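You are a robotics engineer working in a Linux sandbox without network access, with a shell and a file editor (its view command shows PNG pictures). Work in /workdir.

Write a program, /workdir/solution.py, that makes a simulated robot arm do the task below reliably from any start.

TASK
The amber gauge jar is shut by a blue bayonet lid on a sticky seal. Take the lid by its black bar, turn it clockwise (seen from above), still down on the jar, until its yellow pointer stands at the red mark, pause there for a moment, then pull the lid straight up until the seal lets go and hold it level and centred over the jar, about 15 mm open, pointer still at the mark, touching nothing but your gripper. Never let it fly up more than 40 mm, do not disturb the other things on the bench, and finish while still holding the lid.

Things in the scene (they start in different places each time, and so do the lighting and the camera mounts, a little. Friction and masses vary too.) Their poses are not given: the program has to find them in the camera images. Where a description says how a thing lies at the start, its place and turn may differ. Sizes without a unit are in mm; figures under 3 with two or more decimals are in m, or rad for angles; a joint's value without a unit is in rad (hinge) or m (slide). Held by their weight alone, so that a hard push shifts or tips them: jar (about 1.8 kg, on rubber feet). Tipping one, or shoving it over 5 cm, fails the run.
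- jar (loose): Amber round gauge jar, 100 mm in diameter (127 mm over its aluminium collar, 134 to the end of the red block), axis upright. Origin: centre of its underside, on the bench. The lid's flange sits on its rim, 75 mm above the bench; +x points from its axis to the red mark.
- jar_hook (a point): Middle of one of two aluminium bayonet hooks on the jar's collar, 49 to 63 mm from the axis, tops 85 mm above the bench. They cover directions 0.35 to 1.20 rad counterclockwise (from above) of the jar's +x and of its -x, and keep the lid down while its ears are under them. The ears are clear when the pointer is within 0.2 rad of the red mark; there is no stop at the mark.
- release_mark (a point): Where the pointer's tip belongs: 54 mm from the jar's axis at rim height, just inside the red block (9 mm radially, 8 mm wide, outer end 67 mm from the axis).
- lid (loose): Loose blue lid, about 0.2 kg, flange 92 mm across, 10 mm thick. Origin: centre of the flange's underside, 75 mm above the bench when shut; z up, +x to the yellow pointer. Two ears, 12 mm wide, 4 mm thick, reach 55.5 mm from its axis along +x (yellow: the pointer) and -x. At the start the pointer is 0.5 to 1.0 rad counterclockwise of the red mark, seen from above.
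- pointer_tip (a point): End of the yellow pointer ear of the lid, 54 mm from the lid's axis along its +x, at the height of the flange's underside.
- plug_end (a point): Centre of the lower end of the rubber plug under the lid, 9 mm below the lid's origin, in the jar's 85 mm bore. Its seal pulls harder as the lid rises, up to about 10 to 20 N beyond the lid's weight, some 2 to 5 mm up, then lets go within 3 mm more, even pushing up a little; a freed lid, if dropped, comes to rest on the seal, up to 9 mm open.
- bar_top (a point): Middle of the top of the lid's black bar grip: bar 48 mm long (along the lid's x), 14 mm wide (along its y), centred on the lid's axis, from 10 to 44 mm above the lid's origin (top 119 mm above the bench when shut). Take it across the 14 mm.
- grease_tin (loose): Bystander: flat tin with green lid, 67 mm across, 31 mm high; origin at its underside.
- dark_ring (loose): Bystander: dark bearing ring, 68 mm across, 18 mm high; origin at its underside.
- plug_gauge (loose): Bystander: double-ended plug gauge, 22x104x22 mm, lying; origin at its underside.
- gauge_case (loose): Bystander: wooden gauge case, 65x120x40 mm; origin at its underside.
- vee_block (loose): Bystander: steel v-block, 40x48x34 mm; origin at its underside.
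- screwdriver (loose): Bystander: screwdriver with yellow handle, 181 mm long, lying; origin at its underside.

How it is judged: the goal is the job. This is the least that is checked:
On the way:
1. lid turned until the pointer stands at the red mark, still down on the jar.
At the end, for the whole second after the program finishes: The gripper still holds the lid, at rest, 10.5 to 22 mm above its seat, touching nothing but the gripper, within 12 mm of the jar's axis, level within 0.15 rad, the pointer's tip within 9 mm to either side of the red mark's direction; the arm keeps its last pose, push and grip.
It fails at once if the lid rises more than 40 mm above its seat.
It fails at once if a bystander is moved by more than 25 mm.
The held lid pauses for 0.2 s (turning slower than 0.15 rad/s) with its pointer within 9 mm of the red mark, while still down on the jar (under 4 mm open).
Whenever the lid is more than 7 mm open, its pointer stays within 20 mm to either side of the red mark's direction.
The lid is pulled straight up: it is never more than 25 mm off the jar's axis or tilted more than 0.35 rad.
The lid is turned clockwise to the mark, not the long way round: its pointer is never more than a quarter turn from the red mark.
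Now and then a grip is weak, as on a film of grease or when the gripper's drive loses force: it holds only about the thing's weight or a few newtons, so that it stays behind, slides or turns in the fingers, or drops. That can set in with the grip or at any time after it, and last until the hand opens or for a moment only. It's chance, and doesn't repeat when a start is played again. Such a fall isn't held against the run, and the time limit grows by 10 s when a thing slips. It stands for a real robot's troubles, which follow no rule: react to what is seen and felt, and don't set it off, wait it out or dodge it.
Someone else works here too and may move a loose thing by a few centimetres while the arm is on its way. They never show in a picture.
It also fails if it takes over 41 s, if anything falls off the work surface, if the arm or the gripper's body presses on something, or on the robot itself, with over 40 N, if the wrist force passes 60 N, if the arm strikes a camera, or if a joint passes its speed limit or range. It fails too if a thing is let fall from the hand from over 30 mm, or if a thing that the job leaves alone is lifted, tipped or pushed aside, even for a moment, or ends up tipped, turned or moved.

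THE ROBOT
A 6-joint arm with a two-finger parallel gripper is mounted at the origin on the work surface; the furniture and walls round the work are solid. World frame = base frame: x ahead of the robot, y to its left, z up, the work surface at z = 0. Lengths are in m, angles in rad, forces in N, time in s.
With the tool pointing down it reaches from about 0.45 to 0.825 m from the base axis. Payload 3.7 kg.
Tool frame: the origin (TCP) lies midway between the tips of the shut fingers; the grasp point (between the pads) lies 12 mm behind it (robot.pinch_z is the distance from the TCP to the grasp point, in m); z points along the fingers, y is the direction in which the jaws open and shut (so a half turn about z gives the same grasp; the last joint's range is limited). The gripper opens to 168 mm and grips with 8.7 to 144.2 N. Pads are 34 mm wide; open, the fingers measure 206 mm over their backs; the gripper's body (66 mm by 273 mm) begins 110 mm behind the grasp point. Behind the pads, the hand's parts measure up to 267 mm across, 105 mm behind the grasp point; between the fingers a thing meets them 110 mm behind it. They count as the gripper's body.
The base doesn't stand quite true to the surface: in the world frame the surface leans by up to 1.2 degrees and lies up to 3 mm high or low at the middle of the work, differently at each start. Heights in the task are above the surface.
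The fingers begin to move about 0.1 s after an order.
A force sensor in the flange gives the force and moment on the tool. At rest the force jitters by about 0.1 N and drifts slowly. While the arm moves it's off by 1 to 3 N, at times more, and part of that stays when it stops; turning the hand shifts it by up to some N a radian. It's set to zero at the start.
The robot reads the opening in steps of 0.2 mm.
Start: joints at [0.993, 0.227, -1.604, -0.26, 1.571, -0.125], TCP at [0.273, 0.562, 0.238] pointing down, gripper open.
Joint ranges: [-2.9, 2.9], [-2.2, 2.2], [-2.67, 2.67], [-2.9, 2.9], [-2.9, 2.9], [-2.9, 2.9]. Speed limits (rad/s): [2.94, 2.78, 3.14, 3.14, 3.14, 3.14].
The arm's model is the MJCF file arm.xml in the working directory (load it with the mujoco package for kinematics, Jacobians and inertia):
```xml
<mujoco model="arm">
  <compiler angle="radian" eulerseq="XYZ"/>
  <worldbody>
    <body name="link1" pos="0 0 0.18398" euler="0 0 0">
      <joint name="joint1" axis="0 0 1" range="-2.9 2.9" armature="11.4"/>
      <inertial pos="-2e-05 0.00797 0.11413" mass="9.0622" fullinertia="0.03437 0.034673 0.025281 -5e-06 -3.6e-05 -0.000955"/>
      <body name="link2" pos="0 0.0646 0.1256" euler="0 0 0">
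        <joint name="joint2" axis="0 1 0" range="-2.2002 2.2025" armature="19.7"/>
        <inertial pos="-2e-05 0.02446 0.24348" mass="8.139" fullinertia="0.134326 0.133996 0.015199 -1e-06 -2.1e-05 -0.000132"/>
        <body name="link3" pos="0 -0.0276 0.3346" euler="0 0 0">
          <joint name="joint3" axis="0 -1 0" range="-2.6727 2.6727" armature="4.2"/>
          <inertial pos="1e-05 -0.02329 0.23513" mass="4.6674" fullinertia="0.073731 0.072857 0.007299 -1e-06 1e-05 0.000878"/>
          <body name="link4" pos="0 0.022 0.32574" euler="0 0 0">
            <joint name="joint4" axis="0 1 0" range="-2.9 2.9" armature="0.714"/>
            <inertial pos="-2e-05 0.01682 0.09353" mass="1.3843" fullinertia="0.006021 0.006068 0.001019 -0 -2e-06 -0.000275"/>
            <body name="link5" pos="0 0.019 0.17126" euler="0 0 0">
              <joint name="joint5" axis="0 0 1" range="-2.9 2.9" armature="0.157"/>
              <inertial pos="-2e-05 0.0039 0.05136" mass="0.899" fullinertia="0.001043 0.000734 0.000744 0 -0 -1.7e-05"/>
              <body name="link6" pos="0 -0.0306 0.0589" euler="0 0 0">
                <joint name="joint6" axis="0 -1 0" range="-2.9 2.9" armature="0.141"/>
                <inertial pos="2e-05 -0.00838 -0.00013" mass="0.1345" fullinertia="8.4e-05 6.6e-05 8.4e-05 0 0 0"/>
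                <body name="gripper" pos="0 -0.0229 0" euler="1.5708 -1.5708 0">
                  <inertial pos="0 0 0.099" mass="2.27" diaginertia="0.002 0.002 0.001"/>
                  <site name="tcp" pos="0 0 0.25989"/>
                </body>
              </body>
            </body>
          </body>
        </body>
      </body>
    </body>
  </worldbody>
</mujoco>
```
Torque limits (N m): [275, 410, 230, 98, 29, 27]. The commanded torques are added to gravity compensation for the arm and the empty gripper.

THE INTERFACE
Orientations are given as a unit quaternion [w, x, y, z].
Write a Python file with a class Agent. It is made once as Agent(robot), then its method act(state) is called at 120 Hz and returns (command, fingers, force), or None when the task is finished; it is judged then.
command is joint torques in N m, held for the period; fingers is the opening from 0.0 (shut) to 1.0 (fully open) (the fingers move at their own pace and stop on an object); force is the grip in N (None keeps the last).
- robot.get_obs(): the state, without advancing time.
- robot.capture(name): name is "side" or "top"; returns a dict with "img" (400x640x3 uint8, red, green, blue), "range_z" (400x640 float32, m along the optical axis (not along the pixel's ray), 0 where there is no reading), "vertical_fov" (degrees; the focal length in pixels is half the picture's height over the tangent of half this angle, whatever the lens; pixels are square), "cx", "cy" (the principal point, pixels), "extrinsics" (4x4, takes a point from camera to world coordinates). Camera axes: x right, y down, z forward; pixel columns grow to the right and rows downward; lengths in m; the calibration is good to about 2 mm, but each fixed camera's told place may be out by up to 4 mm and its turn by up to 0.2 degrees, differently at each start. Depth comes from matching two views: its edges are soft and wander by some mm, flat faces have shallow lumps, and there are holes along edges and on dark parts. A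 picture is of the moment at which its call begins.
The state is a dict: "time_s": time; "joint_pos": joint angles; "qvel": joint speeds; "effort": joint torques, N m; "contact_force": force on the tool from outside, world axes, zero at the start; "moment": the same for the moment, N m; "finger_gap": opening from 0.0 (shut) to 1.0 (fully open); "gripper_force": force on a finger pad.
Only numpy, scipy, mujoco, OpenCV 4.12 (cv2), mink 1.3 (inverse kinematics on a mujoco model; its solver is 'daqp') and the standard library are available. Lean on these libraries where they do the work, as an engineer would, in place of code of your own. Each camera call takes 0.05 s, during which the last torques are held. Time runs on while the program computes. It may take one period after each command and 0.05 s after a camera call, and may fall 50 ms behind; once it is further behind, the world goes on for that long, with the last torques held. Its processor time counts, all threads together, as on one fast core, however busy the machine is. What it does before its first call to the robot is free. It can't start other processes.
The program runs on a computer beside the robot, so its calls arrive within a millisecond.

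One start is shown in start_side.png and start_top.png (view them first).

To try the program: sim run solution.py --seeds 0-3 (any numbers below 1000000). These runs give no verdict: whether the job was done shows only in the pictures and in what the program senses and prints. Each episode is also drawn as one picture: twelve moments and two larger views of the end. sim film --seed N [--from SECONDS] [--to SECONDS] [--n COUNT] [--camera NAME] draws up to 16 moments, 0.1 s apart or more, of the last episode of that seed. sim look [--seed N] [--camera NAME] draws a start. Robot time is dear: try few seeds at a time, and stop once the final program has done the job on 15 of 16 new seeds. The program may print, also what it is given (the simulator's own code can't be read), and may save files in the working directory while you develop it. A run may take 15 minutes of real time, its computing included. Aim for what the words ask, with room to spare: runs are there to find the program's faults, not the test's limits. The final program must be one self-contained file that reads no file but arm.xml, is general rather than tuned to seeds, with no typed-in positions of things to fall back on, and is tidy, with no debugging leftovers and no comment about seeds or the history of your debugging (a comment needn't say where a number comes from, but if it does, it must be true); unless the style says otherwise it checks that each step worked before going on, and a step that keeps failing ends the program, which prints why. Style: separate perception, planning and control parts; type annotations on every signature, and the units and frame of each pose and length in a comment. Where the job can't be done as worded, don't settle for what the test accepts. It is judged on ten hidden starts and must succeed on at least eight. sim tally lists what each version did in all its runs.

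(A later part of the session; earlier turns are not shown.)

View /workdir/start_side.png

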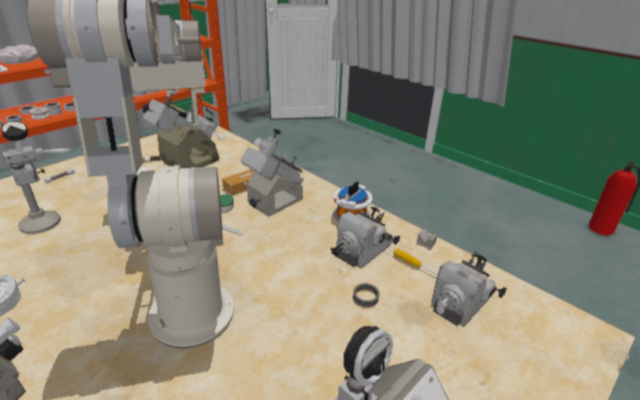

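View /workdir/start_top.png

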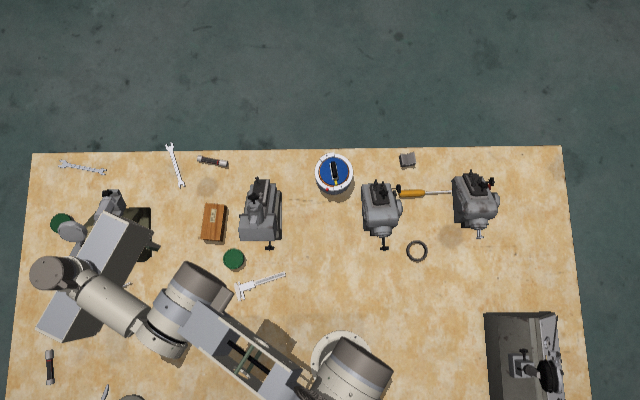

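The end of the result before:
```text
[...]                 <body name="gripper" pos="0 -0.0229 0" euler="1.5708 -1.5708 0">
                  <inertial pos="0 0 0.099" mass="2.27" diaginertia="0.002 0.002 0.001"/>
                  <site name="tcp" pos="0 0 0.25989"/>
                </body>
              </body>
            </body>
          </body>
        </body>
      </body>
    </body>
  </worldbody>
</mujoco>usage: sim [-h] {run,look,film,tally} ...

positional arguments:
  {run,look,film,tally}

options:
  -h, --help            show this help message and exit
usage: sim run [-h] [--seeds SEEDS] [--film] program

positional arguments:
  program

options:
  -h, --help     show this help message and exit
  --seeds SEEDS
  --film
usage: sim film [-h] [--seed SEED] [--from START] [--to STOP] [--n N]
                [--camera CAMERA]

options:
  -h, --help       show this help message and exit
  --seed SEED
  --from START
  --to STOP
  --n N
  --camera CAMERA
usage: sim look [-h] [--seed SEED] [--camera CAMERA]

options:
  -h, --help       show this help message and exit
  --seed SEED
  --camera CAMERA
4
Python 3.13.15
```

```bash
cd /workdir; for s in 1 2 3; do sim look --seed $s; done; ls pics; sim tally
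cat > grab.py <<'E'
import numpy as np, pickle, time, os
class Agent:
    def __init__(s, robot):
        s.r=robot
        print([a for a in dir(robot) if not a.startswith('_')], robot.pinch_z)
        print(robot.get_obs())
        d={n:robot.capture(n) for n in ('top','side')}
        d['top2']=robot.capture('top')
        print({k:v for k,v in d['top'].items() if k not in('img','range_z')})
        print({k:v for k,v in d['side'].items() if k not in('img','range_z')})
        os.makedirs('data',exist_ok=True)
        n=len(os.listdir('data'))
        pickle.dump(d,open(f'data/g{n}.pkl','wb'))
        print(n,robot.get_obs())
    def act(s,st): return None
E
sim run grab.py --seeds 0-1
```

```text
picture: /workdir/pics/look_1.png
picture: /workdir/pics/look_2.png
picture: /workdir/pics/look_3.png
look_1.png
look_2.png
look_3.png
no runs yet
seed 0: ran (1.45 s)
  peaks (forces smoothed over 0.04 s; joint_speed as a share of its limit): {'wrist_N': 0.04, 'joint_speed': 0.0}
  printed:
    ['Unreachable', 'capture', 'get_obs', 'pinch_z'] 0.0115
    {'time_s': 0.0, 'joint_pos': array([ 0.99289079,  0.22722895, -1.60493237, -0.25951461,  1.5708033 ,
           -0.12513089]), 'qvel': array([ 1.19830532e-03, -6.92674776e-04, -2.41998541e-03, -1.00384050e-03,
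           -1.99465399e-03, -7.81712271e-05]), 'effort': array([-1.76772844e-01, -4.51094006e+01,  3.35260776e+01, -8.78247546e+00,
           -2.77913760e-02,  8.33433939e-03]), 'contact_force': array([0., 0., 0.]), 'moment': array([-3.08109206e-05, -4.33519496e-04,  2.62240452e-04]), 'gripper_force': 0.0, 'finger_gap': 1.000476133793596}
    {'vertical_fov': 51.754811375289734, 'cx': 326.46743964465315, 'cy': 204.7346966659576, 'extrinsics': array([[ 0.00402136, -0.98532744,  0.17062728,  0.28243897],
           [-0.99995446, -0.00248541,  0.00921443,  0.0562996 ],
           [-0.00865515, -0.17065657, -0.98529256,  1.39373446],
           [ 0.        ,  0.        ,  0.        ,  1.        ]])}
    {'vertical_fov': 50.2847782948688, 'cx': 320.65075571418447, 'cy': 195.0844122939821, 'extrinsics': array([[ 0.66651756, -0.40941863,  0.62300139, -0.32850344],
           [-0.7449816 , -0.33496058,  0.57689152, -0.71859335],
           [-0.02750922, -0.8486329 , -0.52826645,  0.79408703],
           [ 0.        ,  0.        ,  0.        ,  1.        ]])}
    1 {'time_s': 0.15, 'joint_pos': array([ 0.99289711,  0.22722652, -1.60493377, -0.25952759,  1.57079559,
           -0.1251231 ]), 'qvel': array([ 2.57396326e-03, -5.88206311e-04, -1.26762094e-03, -2.10406814e-04,
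            2.56038659e-03,  7.45069457e-05]), 'effort': array([-2.05601745e-01, -4.51771113e+01,  3.34388920e+01, -8.63493263e+00,
            1.52985987e-02,  1.90280666e-02]), 'contact_force': array([-0.02659991,  0.14085841, -0.12358721]), 'moment': array([0.00406047, 0.00040428, 0.00855462]), 'gripper_force': 0.0, 'finger_gap': 1.000476133793596}
seed 1: ran (1.45 s)
  peaks (forces smoothed over 0.04 s; joint_speed as a share of its limit): {'wrist_N': 0.03, 'joint_speed': 0.0}
  printed:
    ['Unreachable', 'capture', 'get_obs', 'pinch_z'] 0.0115
    {'time_s': 0.0, 'joint_pos': array([ 0.99291217,  0.22723207, -1.60495545, -0.25952767,  1.57081368,
           -0.12509296]), 'qvel': array([-0.00044968,  0.00046895, -0.0020691 , -0.0001118 ,  0.00259145,
            0.00200062]), 'effort': array([-7.11087888e-01, -4.43949660e+01,  3.37239048e+01, -8.84242136e+00,
           -2.98323946e-02,  1.92420729e-02]), 'contact_force': array([0., 0., 0.]), 'moment': array([0.00502474, 0.00334963, 0.00189338]), 'gripper_force': 0.0, 'finger_gap': 1.000476133793596}
    {'vertical_fov': 51.754811375289734, 'cx': 326.46743964465315, 'cy': 204.7346966659576, 'extrinsics': array([[-0.01908867, -0.99131261,  0.13013427,  0.30721866],
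           [-0.99979564,  0.0180593 , -0.00908568,  0.06188991],
           [ 0.00665661, -0.13028111, -0.99145475,  1.39116754],
           [ 0.        ,  0.        ,  0.        ,  1.        ]])}
    {'vertical_fov': 50.2847782948688, 'cx': 320.65075571418447, 'cy': 195.0844122939821, 'extrinsics': array([[ 0.67274453, -0.43412535,  0.59912434, -0.29750336],
           [-0.73964318, -0.3743498 ,  0.5592765 , -0.7035995 ],
           [-0.01851402, -0.81938844, -0.57293963,  0.83660022],
           [ 0.        ,  0.        ,  0.        ,  1.        ]])}
    0 {'time_s': 0.15, 'joint_pos': array([ 0.99289383,  0.22723255, -1.60496281, -0.2595258 ,  1.5708057 ,
           -0.12507088]), 'qvel': array([-0.00256273, -0.00254108, -0.00062373, -0.00111736,  0.00083353,
            0.00228312]), 'effort': array([-7.07502666e-01, -4.44393411e+01,  3.36461457e+01, -8.67278712e+00,
           -4.03060628e-02, -1.87188139e-03]), 'contact_force': array([ 0.1212478 , -0.04665289, -0.00053002]), 'moment': array([-0.00448559,  0.00130524, -0.00711592]), 'gripper_force': 0.0, 'finger_gap': 1.000476133793596}
2 run
```

View /workdir/pics/look_1.png

View /workdir/pics/look_2.png

View /workdir/pics/look_3.png

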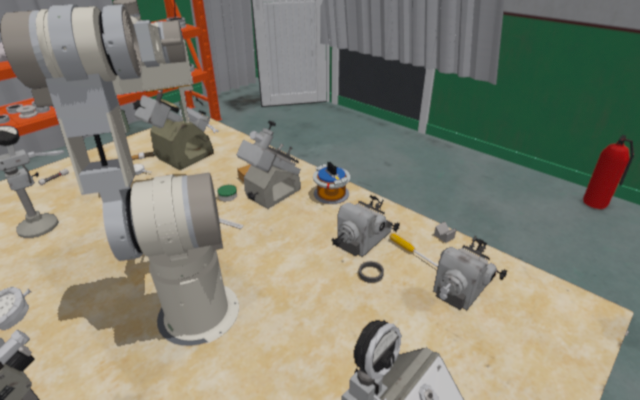

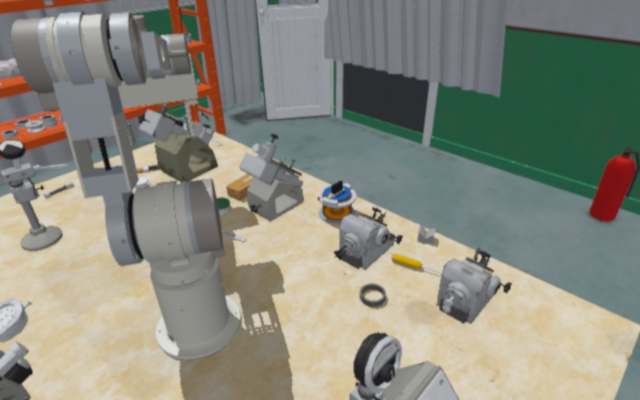

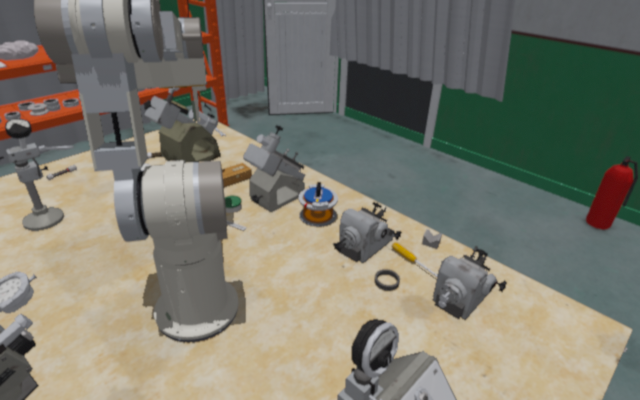

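```bash
cd /workdir; sim run grab.py --seeds 2-7 | grep -c ran; cat > v.py <<'E'
import pickle,numpy as np,cv2,glob
def cloud(c):
    h,w=c['range_z'].shape; f=h/2/np.tan(np.radians(c['vertical_fov'])/2)
    u,v=np.meshgrid(np.arange(w),np.arange(h)); z=c['range_z']
    P=np.stack([(u-c['cx'])/f*z,(v-c['cy'])/f*z,z],-1)
    E=c['extrinsics']; return P@E[:3,:3].T+E[:3,3]
if __name__=='__main__':
  rows=[]
  for fn in sorted(glob.glob('data/g*.pkl')):
    d=pickle.load(open(fn,'rb')); row=[]
    for n in('top','side'):
        c=d[n]; P=cloud(c); im=c['img'].astype(int)
        m=(im[...,2]>im[...,0]+50)&(im[...,2]>im[...,1]+30)&(P[...,2]>0.04)&(P[...,2]<.15)&(c['range_z']>0)
        v,u=np.nonzero(m); print(fn,n,m.sum(),np.median(P[m],0),P[m][:,2].std())
        u0,v0=int(np.median(u)),int(np.median(v))
        s=np.s_[v0-30:v0+30,u0-30:u0+30]
        row.append(cv2.resize(c['img'][s][...,::-1],None,fx=6,fy=6,interpolation=cv2.INTER_NEAREST))
        z=cv2.applyColorMap(np.clip(P[s][...,2]/.13*255,0,255).astype('uint8'),cv2.COLORMAP_TURBO); z[c['range_z'][s]==0]=0
        row.append(cv2.resize(z,None,fx=6,fy=6,interpolation=cv2.INTER_NEAREST))
    rows.append(np.hstack(row))
  cv2.imwrite('a.png',np.vstack(rows[:4]));cv2.imwrite('b.png',np.vstack(rows[4:8]))
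  c=d['top'];P=cloud(c)
  z=cv2.applyColorMap(np.clip(P[...,2]/.3*255,0,255).astype('uint8'),cv2.COLORMAP_TURBO); z[c['range_z']==0]=0
  cv2.imwrite('c.png',cv2.resize(z,None,fx=2,fy=2))
E
python v.py
```

View /workdir/a.png

View /workdir/b.png

View /workdir/c.png

```text
6
data/g0.pkl top 448 [0.60729017 0.10395221 0.08508785] 0.004682523961758624
data/g0.pkl side 184 [0.59387153 0.09043848 0.07883756] 0.0035417483746690926
data/g1.pkl top 490 [0.48542497 0.06683876 0.08292038] 0.00347431575676043
data/g1.pkl side 237 [0.4697417  0.04695405 0.08469031] 0.004135001405309109
data/g2.pkl top 446 [0.58603094 0.06864498 0.08765699] 0.004284469153391852
data/g2.pkl side 190 [0.57410748 0.04909722 0.08769744] 0.004065358741728669
data/g3.pkl top 480 [0.499228   0.0724044  0.08659556] 0.00467795728962321
data/g3.pkl side 238 [0.49242144 0.07054198 0.0815413 ] 0.00465956530664405
data/g4.pkl top 462 [0.57168403 0.020423   0.08000235] 0.005346365356068854
data/g4.pkl side 231 [0.56507474 0.00634116 0.08384924] 0.004605654807545093
data/g5.pkl top 482 [0.55941357 0.02314632 0.08290629] 0.004902711072571009
data/g5.pkl side 208 [0.55221185 0.00170245 0.08662175] 0.0039270058990388875
data/g6.pkl top 429 [0.62710132 0.00844062 0.09169836] 0.004197336785253784
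data/g6.pkl side 217 [0.62537618 0.00299372 0.08961467] 0.004968120486748485
data/g7.pkl top 493 [0.51556044 0.0696373  0.08606713] 0.004393841765811908
data/g7.pkl side 235 [0.50582493 0.0654055  0.08634919] 0.0034102849555829066
```

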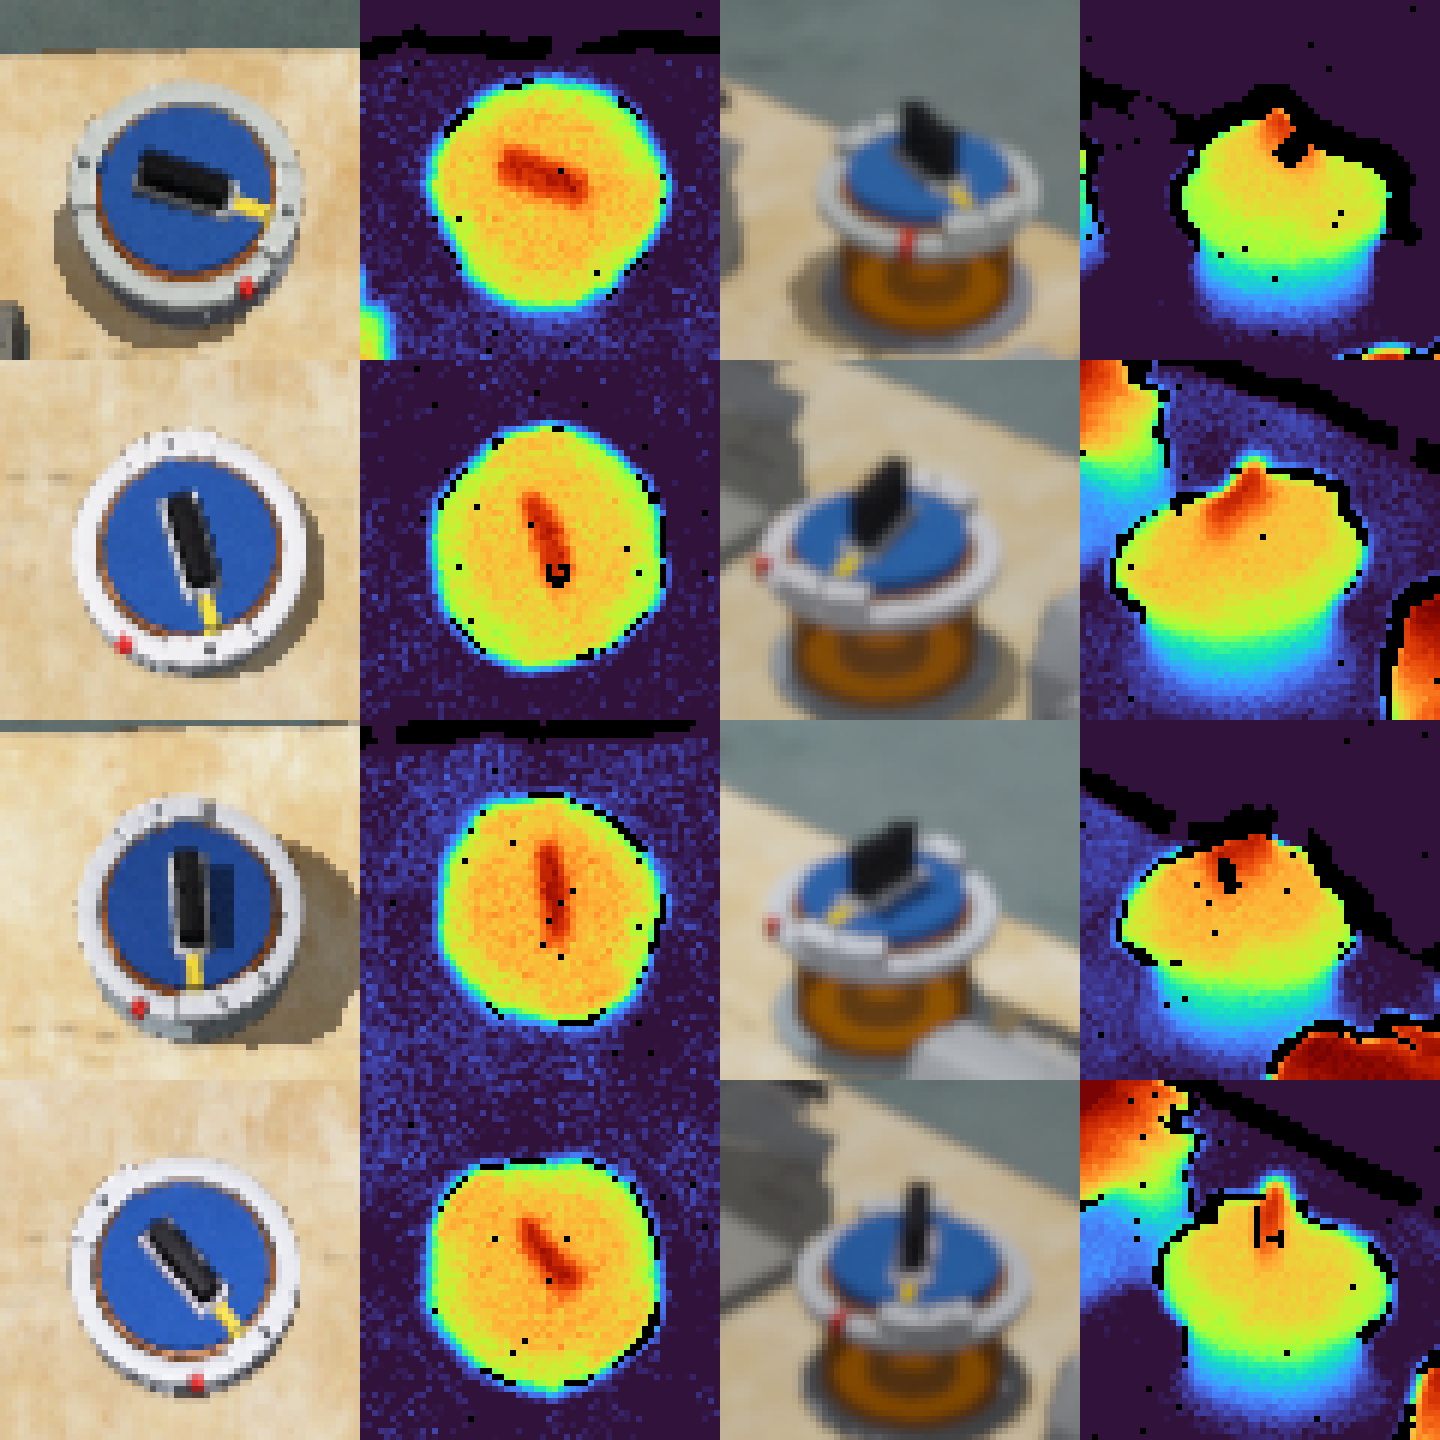

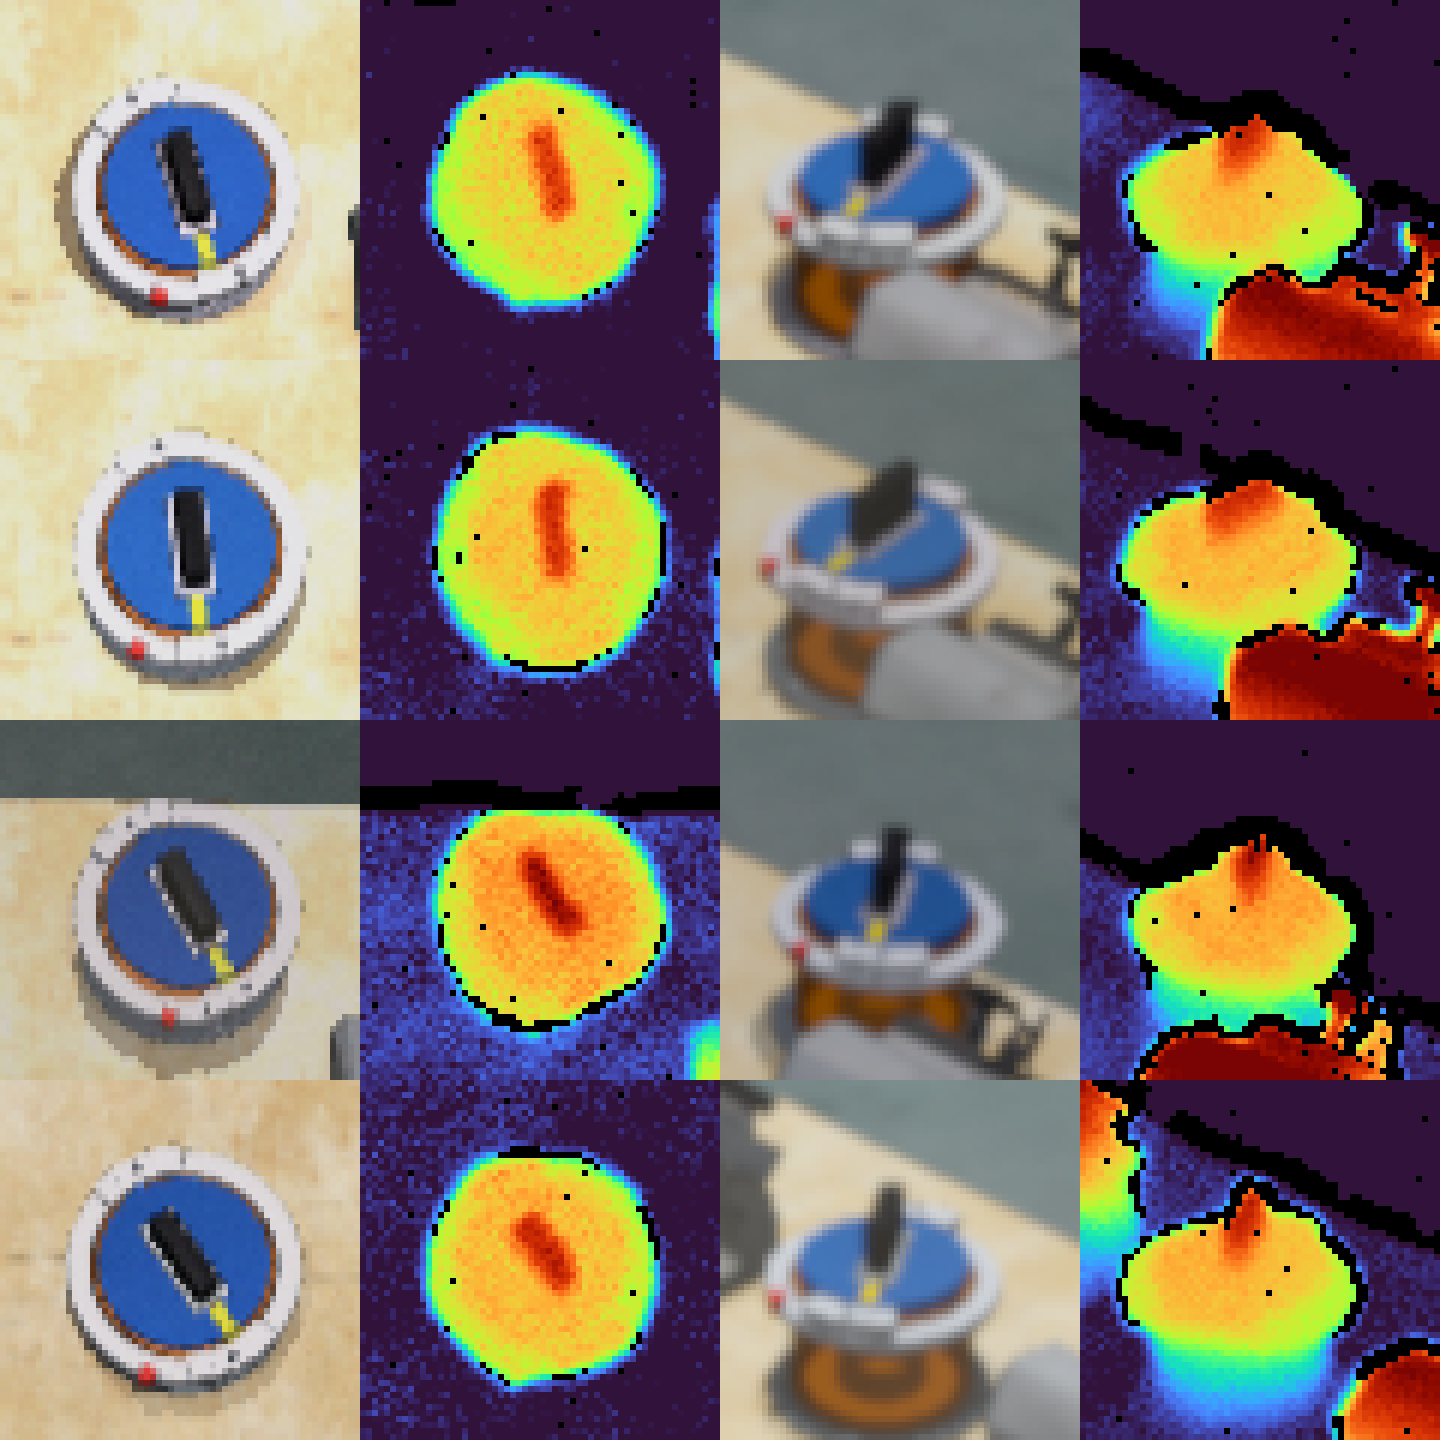

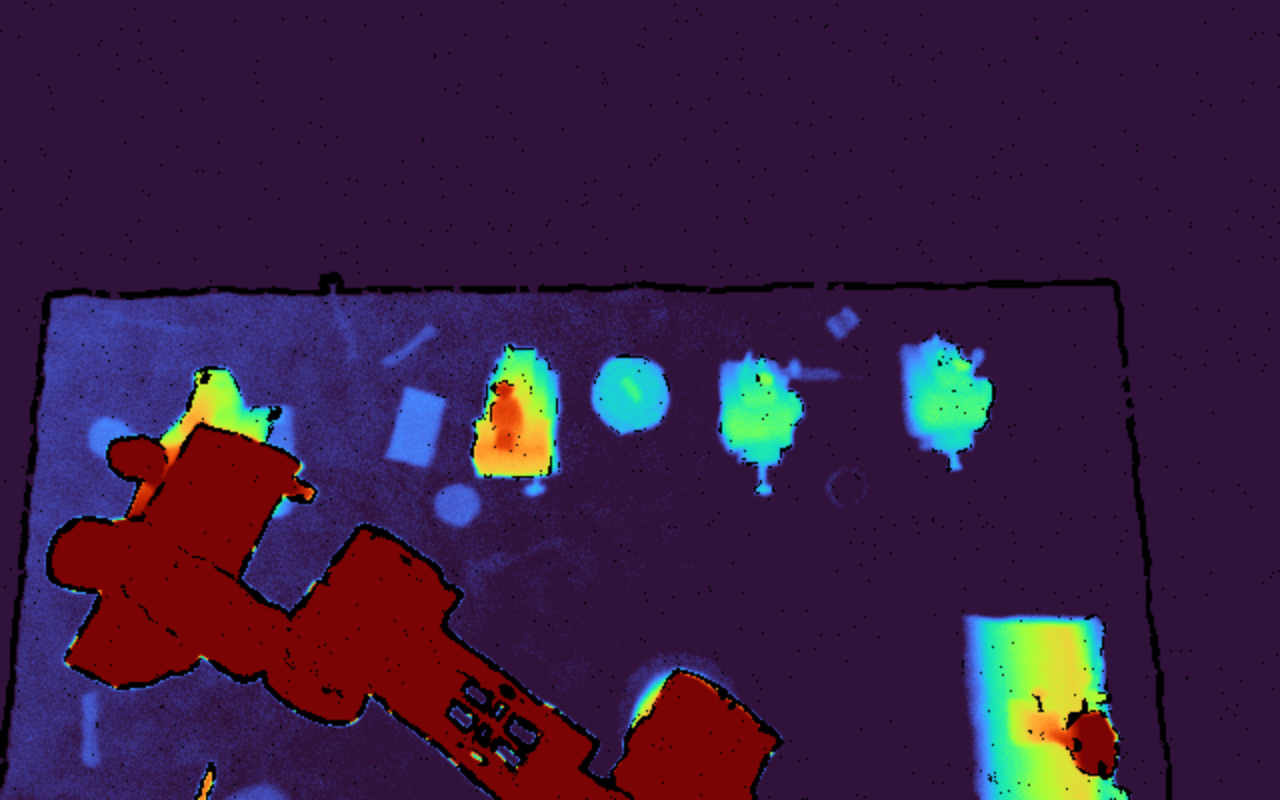

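```bash
cd /workdir; cat > v2.py <<'E'
from v import *
np.set_printoptions(linewidth=250,suppress=True,precision=4)
for k in (0,7):
  d=pickle.load(open(f'data/g{k}.pkl','rb'))
  P=cloud(d['top'])[d['top']['range_z']>0]
  xs=np.arange(.30,.72,.02); ys=np.arange(.40,-.26,-.02)
  print('    ',' '.join('%3d'%round(y*100) for y in ys))
  for x in xs[::-1]:
    r=[]
    for y in ys:
        m=(abs(P[:,0]-x)<.01)&(abs(P[:,1]-y)<.01)
        r.append('%3d'%(max(P[m,2].max(),0)*1000) if m.any() else '  .')
    print('%.2f'%x,' '.join(r))
for k in range(8):
  d=pickle.load(open(f'data/g{k}.pkl','rb'))
  for n in ('top','side'):
    P=cloud(d[n])[d[n]['range_z']>0]
    m=(abs(P[:,2])<.03)&(np.hypot(P[:,0]-.5,P[:,1])<.45)
    Q=P[m];A=np.c_[Q[:,0]-.55,Q[:,1]-.05,np.ones(len(Q))];w=np.ones(len(Q),bool)
    for t in (.01,.006,.004,.004,.004):
        c=np.linalg.lstsq(A[w],Q[w,2],rcond=None)[0]; r=A@c-Q[:,2]; w=abs(r)<t
    print(k,n,c,r[w].std(),w.mean())
  print(np.abs(d['top']['img'].astype(int)-d['top2']['img']).mean(), np.median(abs(d['top']['range_z']-d['top2']['range_z'])[200:]))
E
python v2.py; sim look --seed 11 --camera top;  sim look --seed 11 --camera foo
```

```text
      40  38  36  34  32  30  28  26  24  22  20  18  16  14  12  10   8   6   4   2   0  -2  -4  -6  -8 -10 -12 -14 -16 -18 -20 -22 -24
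0.70   1   3   8   5   4   7   1   1   1   1   4   7   3   1   8   8   6   1   5   3   2   1   0   2   6   5   3   0   2   2   3   5   0
0.68   5   6   7   9   4   4   2   7   5   5   7   4   7  31  56  50  49  30   2   5   6   3   6   7   5   5   2   3   2   1   5   5   5
0.66   8   9   6   8   5   7   5   5   5   2   6   5  18  76  80  81  82  70  32   4   9   9   5   6   5   4   4   6   6   4   2   4   6
0.64  21  10   6   6   5  11   6   4   4   5   6  23  82  86  92  91  90  80  63   3   7   3   7   3   2   4   5   7  10   5   3   8   5
0.62  26  11   5   6  10  12  13   3   2   4   6  21  88  90 120 119 101  87  80   9   6   7   6   5   6   5   8   7   6   7   7   4   7
0.60   7   6   5   4   7  15  18  27  21  13   6   5  87  88 119 123 125  91  87   5   8   8   6   4   8   9  24   8  12   7   8   7   7
0.58  43  35  20   8   7  49  83 124 101  94  34   5  72  88  93  91  93  88  85   5   8  11   7   7  29  44  73  61  40  19  35  15   8
0.56  50  46  46  44  14  65 115 129 125 122  82   7   8  78  89  89  88  75   9   7   9  11   9  13  60 100  93  93  64  44  57  17  17
0.54  50  53  46  40  30  92 131 142 144 137  95   9   8   7  76  79  74   8   5  10   8   9   9   6  78 104 128 126  84  74  53  29  29
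0.52  51  48  47   8  21 109 145 182 180 159 106  13  11  13   7  11   7   7   6   7   8   8   8   6  95 117 133 148 107  91  38  21  21
0.50  50  51  45   9  29 117 154 273 272 173 133  13  10   9  11   8  11   8   7   6   8   7   8  70 116 133 134 132 116 118  90  25   4
0.48  48  49  46  33   . 156 216 272 275 174 151  13   8  11  10   8   9   9  10   7   5   9   8  89 133 131 136 132 137 130 107  37   6
0.46  47  49  45  45 127 188 229 256 256 200 187  13  11  12  12  10   9   8  10   8   9   7   9  85 136 136 138 135 137 134 108  20   7
0.44  11  22  26  19   . 191 213 251 249 208 207  10   9  10  13  12   7   7   9   9   8   5   2   4 135 137 137 135 137 131  43   9   8
0.42  12  11  11  23   . 215 222 263 261 228 225   9  11  10  12  12   7   8   8   9   6   8   5   5 124 127 125 119 126 118  18  21  22
0.40   9  24  29  30   . 210 223 257 255 223 221   8  10  10  11  13  11  10  13  10  11  10   7   7  13  98 108 111 104  21  21  20  11
0.38  21  40  42  39  28 198 199 199 206 204 201   8  12   7  10  10  14  12  16  13  14   8  12  12   9   9   9  70  20  13  25  12   9
0.36  29  39  43  41  37  12  14  32  76  72  10  10  11  15  11  11  11  14  12  13  13  10   9  10  10  14  83  96  45  11  19  26  24
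0.34  18  39  39  37  31  11  12  13  12  13  10  12  12  11  11  14  10  10  11  13  11   9  10  12  11  11  17  24  20  10   8  13   9
0.32  11  24  30  17  11  11  10  12  11   9   9   9  13   9  11  12  10  11  14  12   9  10  12  14   9  14  12  14  10  12  13  10  17
0.30  11  14  13 565 553   8   7  11   7  11  10   9  11   9  13  12  11  12  12  12   8  14  17  13  10   8  13  14  11   8   9   6   9
      40  38  36  34  32  30  28  26  24  22  20  18  16  14  12  10   8   6   4   2   0  -2  -4  -6  -8 -10 -12 -14 -16 -18 -20 -22 -24
0.70  13  13  14  14  12  15  12  12  10  10   9  10   9   7   8  10  11  10   9   7   2   7   4   1   2   2   0   3   3   4   0   1   5
0.68  12  12  14  14  11  16  15  12  12   8   9  17  12   7   9   9  10   9  11   9   9   5   6   6   5   5   5   2   2   3   4   5   2
0.66  17  16  12  13  11  13  12  11   9   8   5   8  12   8   7  11   8   8   8  13   9   7   5   7   4   5   5   4   4   6   2   5   4
0.64  30  14  13  13  13  12  11  10  13   8  13   8   9   9  10   8   9   7   7  10   6   4   8   6   6   8   6   4   4   4   3   2   1
0.62  18  13  11  11  14  13  23  24  12   9  10   7   8   9   8   9   9   7   6   3   5   8   5   8   4   9   8   4   3   4   3   0   1
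0.60  11  13  14  16  13  22  59  97  33  52  12   8  11   9  10  12  12  11   7   4   4   6   7   6   2   5  21  29   0   1   5   4   2
0.58  14  14  14  12  11  49  92 131 112 115  59  10   6   8  29  71  80  71  65  36   2   3   4   3  29  35  67  73  42  34  37  21   5
0.56   9  12  11  15  20  62 108 131 132 126  94  11  10  23  77  95  93  92  83  75   9   3   4   2  52  80  91  98  74  55  52  40  22
0.54  29  12  11  10  25  90 123 149 153 148 112  32   5  40  84  91 114 105  89  85   9   3   3   2  68  97 102 135 108  71  41  25  20
0.52  54  48  14  12  27  88 141 169 186 170 132  65   4  53  91  90 119 123  92  91  35   5   2   2  86 111 112 142 120  89  61  29   0
0.50  50  50  14  15  44 114 166 227 266 181 150 104   3  51  89  91 111 121  90  82  31   4   5   1 100 118 127 129 129 113 105  34   3
0.48  48  44  14  21  53 135 180 264 274 243 167 103   7   6  81  90  91  91  86  88   2   4   5   3 123 126 124 127 127 125 113  47   2
0.46  48  10  10  32  76 179 201 252 259 253 193  12   7   8   4  78  85  88  88   1   0   4   4   5 132 133 132 130 129 130  96   0   1
0.44  50  10  12  38  43 182 207 244 252 243 204  11  10   9   5   3   2   3   6   3   1   3   3   3 135 134 134 134 128 130  35   0   1
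0.42  48  11  10  42   . 205 219 249 262 223 218 196   6   8   5   6   4   6   7   6   2   2   7   5 108 115 119 108 107 114  23   2   0
0.40  33  11  12  22 115 202 218 239 249 222 219 195   7   1   3   4   2   2   5   7   0   1   4   5   1  32 103 105  99  30   1   1   0
0.38   6  27  31  30  52 169 201 200 200 199 196   6   4   5   5   5   3   3   0   2   2   1   4   2   0   0   0  67  21   0   0   0   0
0.36  23  38  38  38  33  11   9  19  69  76   5   3   3   7   3   5   4   2   3   3   8   2   2   0   0   1  63  90  54   4   0   1   1
0.34  19  35  38  39  35   8   8   6  10   8   4   4   4   6   7   6   5   5   3   5   5   1   0   0   0   0   3   9   6   3   1   1   0
0.32  15  35  39  40  17  13   5   3   7   7   7   5   5   5   7   4   4   5   3   3   3   1   0   2   0   0   0   0   1   1   2   0   0
0.30  10   9  15 534 556   5   5   3   7   7   6   4   2   3   3   4   5   0   4   7   6   2   0   0   0   1   0   0   1   1   0   0   0
0 top [-0.0171  0.002   0.0017] 0.0020960593009511585 0.7202969603585936
0 side [-0.0171 -0.0031 -0.0057] 0.0019251905912281032 0.7958119030124908
1.4020078125 0.002874732
1 top [-0.0007  0.0108 -0.0018] 0.0020974328277959167 0.7151760241531174
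1 side [-0.0021  0.012   0.0011] 0.0018586605556422443 0.8157086441421676
1.3824869791666667 0.0029241443
2 top [0.0038 0.0153 0.0023] 0.0021045739868925167 0.7021682221716367
2 side [0.0069 0.017  0.0021] 0.0018464662719031182 0.8325177526766989
1.3540755208333333 0.0030087233
3 top [0.0181 0.0026 0.0014] 0.0021191280327459284 0.6912088831850013
3 side [ 0.0202  0.0037 -0.0026] 0.001845028745429587 0.8065102314924548
1.3800364583333333 0.0029805899
4 top [-0.0023  0.0181 -0.0047] 0.0021219362761652734 0.6971818909340345
4 side [-0.0006  0.018  -0.    ] 0.0018246579436087143 0.8327784891165173
1.35908203125 0.0030216277
5 top [-0.0158 -0.0028 -0.0016] 0.002109076176072732 0.7257776679570601
5 side [-0.0141 -0.0021  0.0021] 0.0018656551582154428 0.8316169689517369
1.3678971354166667 0.0028886795
6 top [-0.0127  0.0013  0.0073] 0.002098935558502202 0.7215208034433286
6 side [-0.0125  0.0031  0.0057] 0.0018598379592145177 0.8433734939759037
1.4451315104166667 0.003008902
7 top [0.012  0.0176 0.0005] 0.002107942095426334 0.7166625619133623
7 side [0.0108 0.0143 0.0013] 0.0018384921188541357 0.8108701842886783
1.4523828125 0.0028795004
picture: /workdir/pics/look_4.png
refused: cameras: side, top
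```

```bash
cd /workdir; time (for s in $(seq 20 49); do sim look --seed $s --camera top; done > looks.txt); python - <<'E'
import cv2,numpy as np
fs=[l.split()[-1] for l in open('looks.txt')]
print(len(fs),fs[-1]); T=[]
for f in fs:
    im=cv2.imread(f).astype(int)
    m=(im[...,0]>im[...,2]+50)&(im[...,0]>im[...,1]+30)
    v,u=np.nonzero(m);u0,v0=int(np.median(u)),int(np.median(v))
    T.append(cv2.resize(im[v0-55:v0+65,u0-100:u0+60].astype('uint8'),None,fx=1.8,fy=1.8,interpolation=cv2.INTER_CUBIC))
cv2.imwrite('a.png',np.vstack([np.hstack(T[i:i+5]) for i in range(0,30,5)]))
E
```

View /workdir/a.png

```text
30 /workdir/pics/look_35.png

real	3m22.388s
user	0m1.840s
sys	0m0.608s
```

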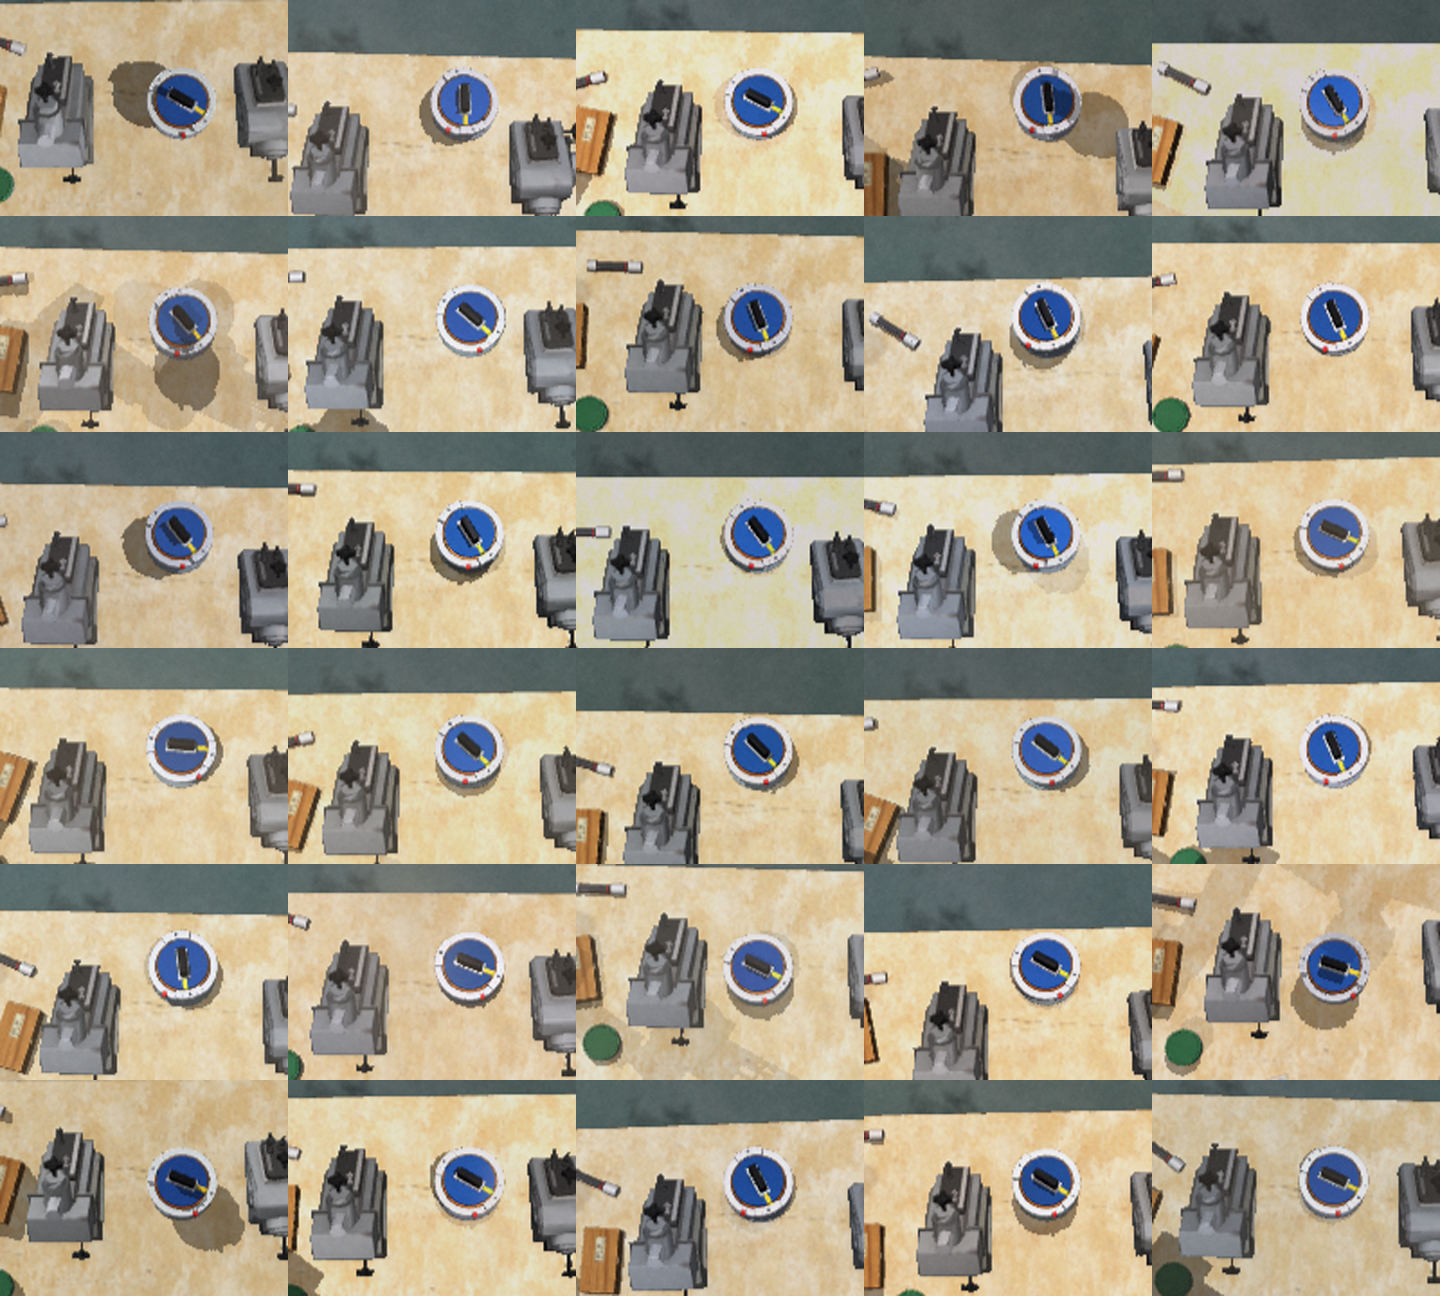

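```bash
cd /workdir; cat > exp1.py <<'E'
import numpy as np, mujoco, mink, cv2, pickle, os
from scipy.spatial.transform import Rotation as Rot
from scipy.optimize import least_squares
DT=1/120
def rays(c):
    h,w=c['range_z'].shape; f=h/2/np.tan(np.radians(c['vertical_fov'])/2)
    u,v=np.meshgrid(np.arange(w),np.arange(h)); E=c['extrinsics']
    return np.stack([(u-c['cx'])/f,(v-c['cy'])/f,np.ones_like(u)],-1)@E[:3,:3].T,E[:3,3]
def see(c):
    D,o=rays(c);P=o+D*c['range_z'][...,None];im=c['img'].astype(float);R,G,B=im.transpose(2,0,1)
    m=(B>R+40)&(B>G+25)&(abs(P[...,2]-.085)<.03)
    z=np.median(P[m][:,2]); Q=o+D*((z-o[2])/D[...,2])[...,None]
    v,u=np.nonzero(m);hull=cv2.convexHull(np.c_[u,v].astype('int32'));mm=np.zeros(m.shape,'uint8');cv2.fillConvexPoly(mm,hull,1)
    c0=Q[mm>0].mean(0);r=np.linalg.norm(Q-c0,axis=-1)
    y=Q[(r<.046)&(R>B+60)&(G>B+60)&(G>.8*R)].mean(0)-c0
    k=Q[(r<.072)&(r>.053)&(R>G+70)&(abs(G-B)<25)].mean(0)-c0
    return c0,np.arctan2(y[1],y[0]),np.arctan2(k[1],k[0])
class Agent:
    def __init__(s,robot):
        s.r=robot; s.m=mujoco.MjModel.from_xml_path('arm.xml'); s.m.opt.gravity[:]=0; s.d=mujoco.MjData(s.m)
        s.cfg=mink.Configuration(s.m); s.task=mink.FrameTask('tcp','site',1.,1.)
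        s.st=robot.get_obs(); s.q=s.st['joint_pos'].copy(); s.cfg.update(s.q); s.v=np.zeros(6); s.I=np.zeros(6)
        T=s.cfg.get_transform_frame_to_world('tcp','site'); s.p=T.translation().copy(); R=T.rotation().as_matrix(); print(R)
        s.yaw=np.arctan2(R[1,0],R[0,0]); s.f=1.; s.F=20.; s.g=s.run(); s.log=[]; s.pics={}; s.ph=''
    def act(s,st):
        s.st=st
        try: next(s.g)
        except StopIteration:
            pickle.dump((s.log,s.pics),open(f'data/e{len(os.listdir("data"))}.pkl','wb')); return None
        R=Rot.from_euler('z',s.yaw).as_matrix()@np.diag([1,-1,-1.])
        s.task.set_target(mink.SE3.from_rotation_and_translation(mink.SO3.from_matrix(R),s.p))
        v=mink.solve_ik(s.cfg,[s.task],DT,'daqp',damping=1e-8,limits=[]); s.cfg.integrate_inplace(v,DT)
        a=(v-s.v)/DT; s.v=v; d=s.d
        d.qpos[:]=st['joint_pos']; d.qvel[:]=st['qvel']; mujoco.mj_forward(s.m,d)
        e=s.cfg.q-v*DT-d.qpos; w=np.array([28,28,30,32,36,36.])
        s.I+=e*DT*w*w*6
        M=np.zeros((6,6)); mujoco.mj_fullM(s.m,d,M) if False else None
        acc=a+w*w*e+1.7*w*(v-d.qvel)+s.I; tau=np.zeros(6); mujoco.mj_mulM(s.m,d,tau,acc); tau+=d.qfrc_bias
        fb=np.zeros(6); mujoco.mj_mulM(s.m,d,fb,acc-a)
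        s.log.append(dict(st,ph=s.ph,p=s.p.copy(),tcp=d.site_xpos[0].copy(),e=e,v=v,tau=tau,fb=fb,f=s.f,yaw=s.yaw,R=d.site_xmat[0].copy()))
        return tau,s.f,s.F
    def wait(s,T):
        for i in range(int(T/DT)): yield
    def move(s,p,yaw,T,adm=None):
        dp=np.array(p)-s.p;dy=yaw-s.yaw;n=int(T/DT);l=0
        for i in range(1,n+1):
            t=i/n;u=t**3*(10-15*t+6*t*t); s.p=s.p+dp*(u-l); s.yaw+=dy*(u-l); l=u
            if adm is not None:
                F=(s.st['contact_force']-adm)[:2]; s.fl=.7*s.fl+.3*F; nn=np.linalg.norm(s.fl)
                s.p[:2]+=s.fl*max(0,1-.5/(nn+1e-9))*.001*DT
            yield
    def snap(s,n):
        s.pics[n]={k:s.r.capture(k) for k in('side',)}; s.pics[n]['st']=s.st
        yield from s.wait(.1)
        s.pics[n]['top']=s.r.capture('top')
        yield from s.wait(.1)
    def run(s):
        yield from s.snap('start'); s.fl=np.zeros(2)
        c,a,k=see(s.pics['start']['top']); turn=(k-a+np.pi)%(2*np.pi)-np.pi; print(c,a,k,turn)
        y=s.yaw-1+((a-(s.yaw-1))+np.pi/2)%np.pi-np.pi/2
        s.ph='up'; s.f=.33; yield from s.move([*s.p[:2],.33],s.yaw,.7)
        s.ph='over'; yield from s.move([c[0],c[1],.33],y,2.)
        s.ph='down'; yield from s.move([c[0],c[1],c[2]+.07],y,1.2); yield from s.wait(.2)
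        yield from s.snap('hover')
        s.ph='down2'; yield from s.move([c[0],c[1],c[2]+.013],y,.8); yield from s.wait(.3)
        yield from s.snap('around')
        F0=s.st['contact_force'].copy(); s.ph='close'; s.F=10
        s.f=.032/.168; yield from s.wait(.5)
        while s.f>0.05:
            s.f-=.012/.168*DT*2; yield from s.move(s.p,s.yaw,2.1*DT,F0)
        s.ph='squeeze'; s.f=0; s.F=70; yield from s.move(s.p,s.yaw,1,F0)
        yield from s.snap('grip')
        s.ph='turn'; yield from s.move(s.p,s.yaw+turn,2.5,F0)
        s.ph='pause'; yield from s.move(s.p,s.yaw,.7,F0)
        yield from s.snap('mark')
        s.ph='pull'; yield from s.move(s.p+[0,0,.0155],s.yaw,2.5)
        s.ph='hold'; yield from s.wait(.5)
        yield from s.snap('open')
E
sim run exp1.py --seeds 1; ls data; python -c "import matplotlib; print(1)"
```

```text
seed 1: ran (18.04 s, 0.06 s of it while the program computed)
  peaks (forces smoothed over 0.04 s; joint_speed as a share of its limit): {'wrist_N': 20.41, 'joint_speed': 0.36}
  printed:
    [[ 4.37479526e-01  8.99227775e-01 -1.03579160e-03]
     [ 8.99226475e-01 -4.37480679e-01 -1.54982986e-03]
     [-1.84678887e-03 -2.53392397e-04 -9.99998263e-01]]
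    [0.60614368 0.10278035 0.08532418] -1.860241950994273 -2.6097449741267478 -0.7495030231324749
seed 1 drawn, picture: /workdir/pics/film_9_1.png
1 run
e8.pkl
g0.pkl
g1.pkl
g2.pkl
g3.pkl
g4.pkl
g5.pkl
g6.pkl
g7.pkl
Traceback (most recent call last):
  File "<string>", line 1, in <module>
    import matplotlib; print(1)
    ^^^^^^^^^^^^^^^^^
ModuleNotFoundError: No module named 'matplotlib'
```

View /workdir/pics/film_9_1.png

```bash
cd /workdir; cat > v3.py <<'E'
import pickle,sys,numpy as np,cv2
np.set_printoptions(linewidth=220,suppress=True,precision=2,sign=' ',floatmode='fixed')
log,pics=pickle.load(open(sys.argv[1],'rb'))
for i,l in enumerate(log):
    if i%(20 if l['ph'] in('up','over','down','') else 10 if l['ph']!='pull' else 6)==0:
        print('%.2f %-7s'%(l['time_s'],l['ph']),l['tcp']*1000,(l['p']-l['tcp'])*1000,'F',l['contact_force'],'M',l['moment'],'gap %.1f %.1f g %.1f'%(l['f']*168,l['finger_gap']*168,l['gripper_force']),l['fb'])
rows=[]
p=log[-1]['tcp']
for n in('side','top'):
  row=[]
  for k,v in pics.items():
    c=v[n];E=c['extrinsics'];q=E[:3,:3].T@(p-E[:3,3]);f=200/np.tan(np.radians(c['vertical_fov'])/2)
    u0,v0=int(c['cx']+f*q[0]/q[2]),int(c['cy']+f*q[1]/q[2])
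    row.append(cv2.resize(c['img'][v0-30:v0+35,u0-32:u0+33,::-1],None,fx=7,fy=7,interpolation=cv2.INTER_NEAREST))
  rows+= [np.hstack(row[:3]),np.hstack(row[3:6])]
cv2.imwrite('a.png',np.vstack(rows[:3]))
E
python v3.py data/e8.pkl
```

View /workdir/a.png

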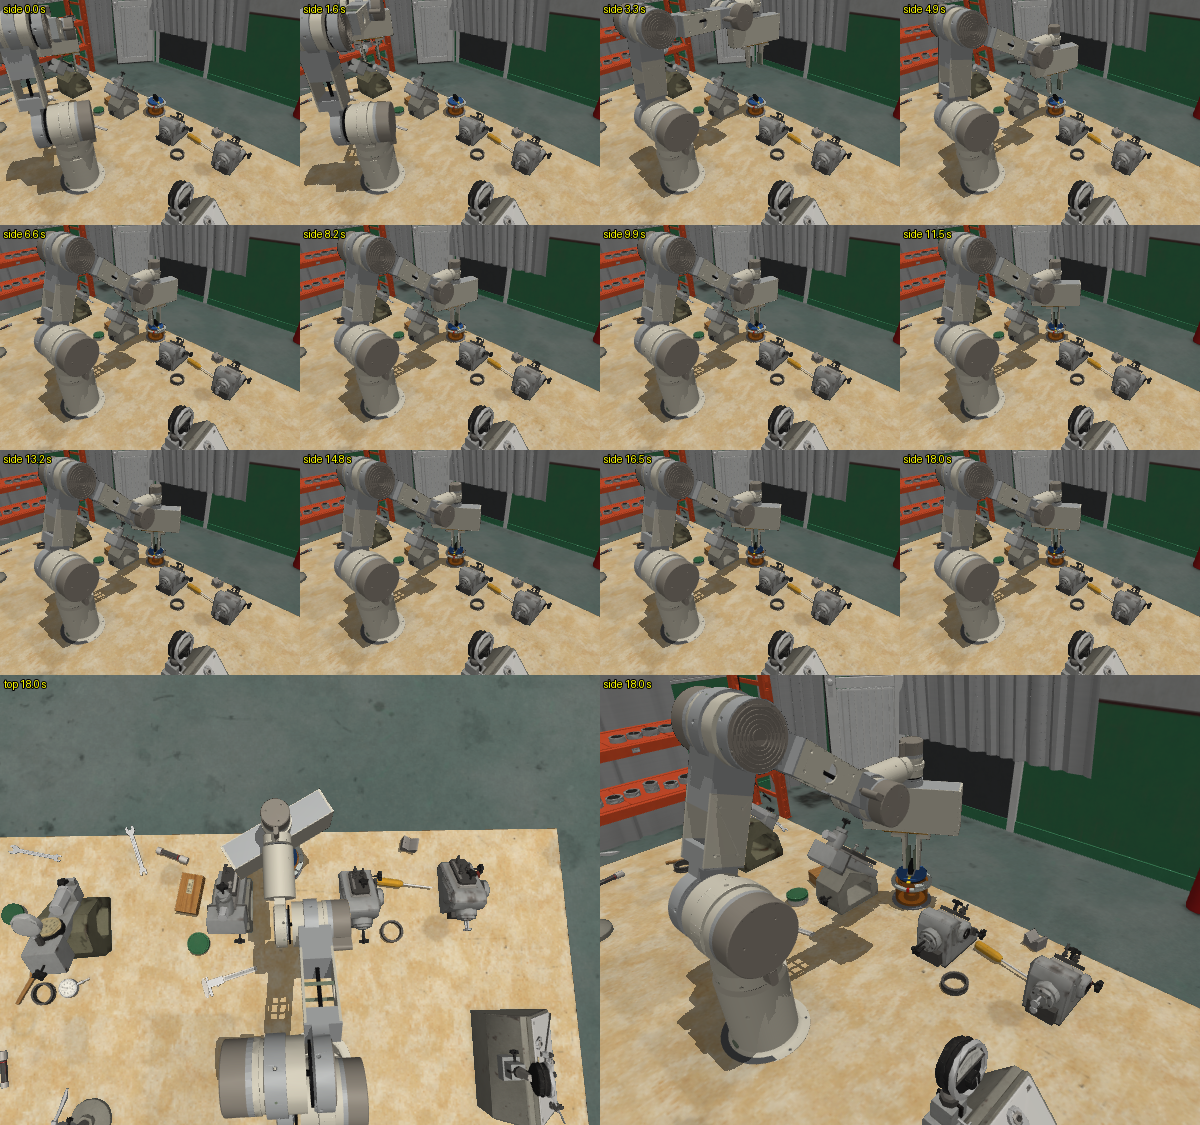

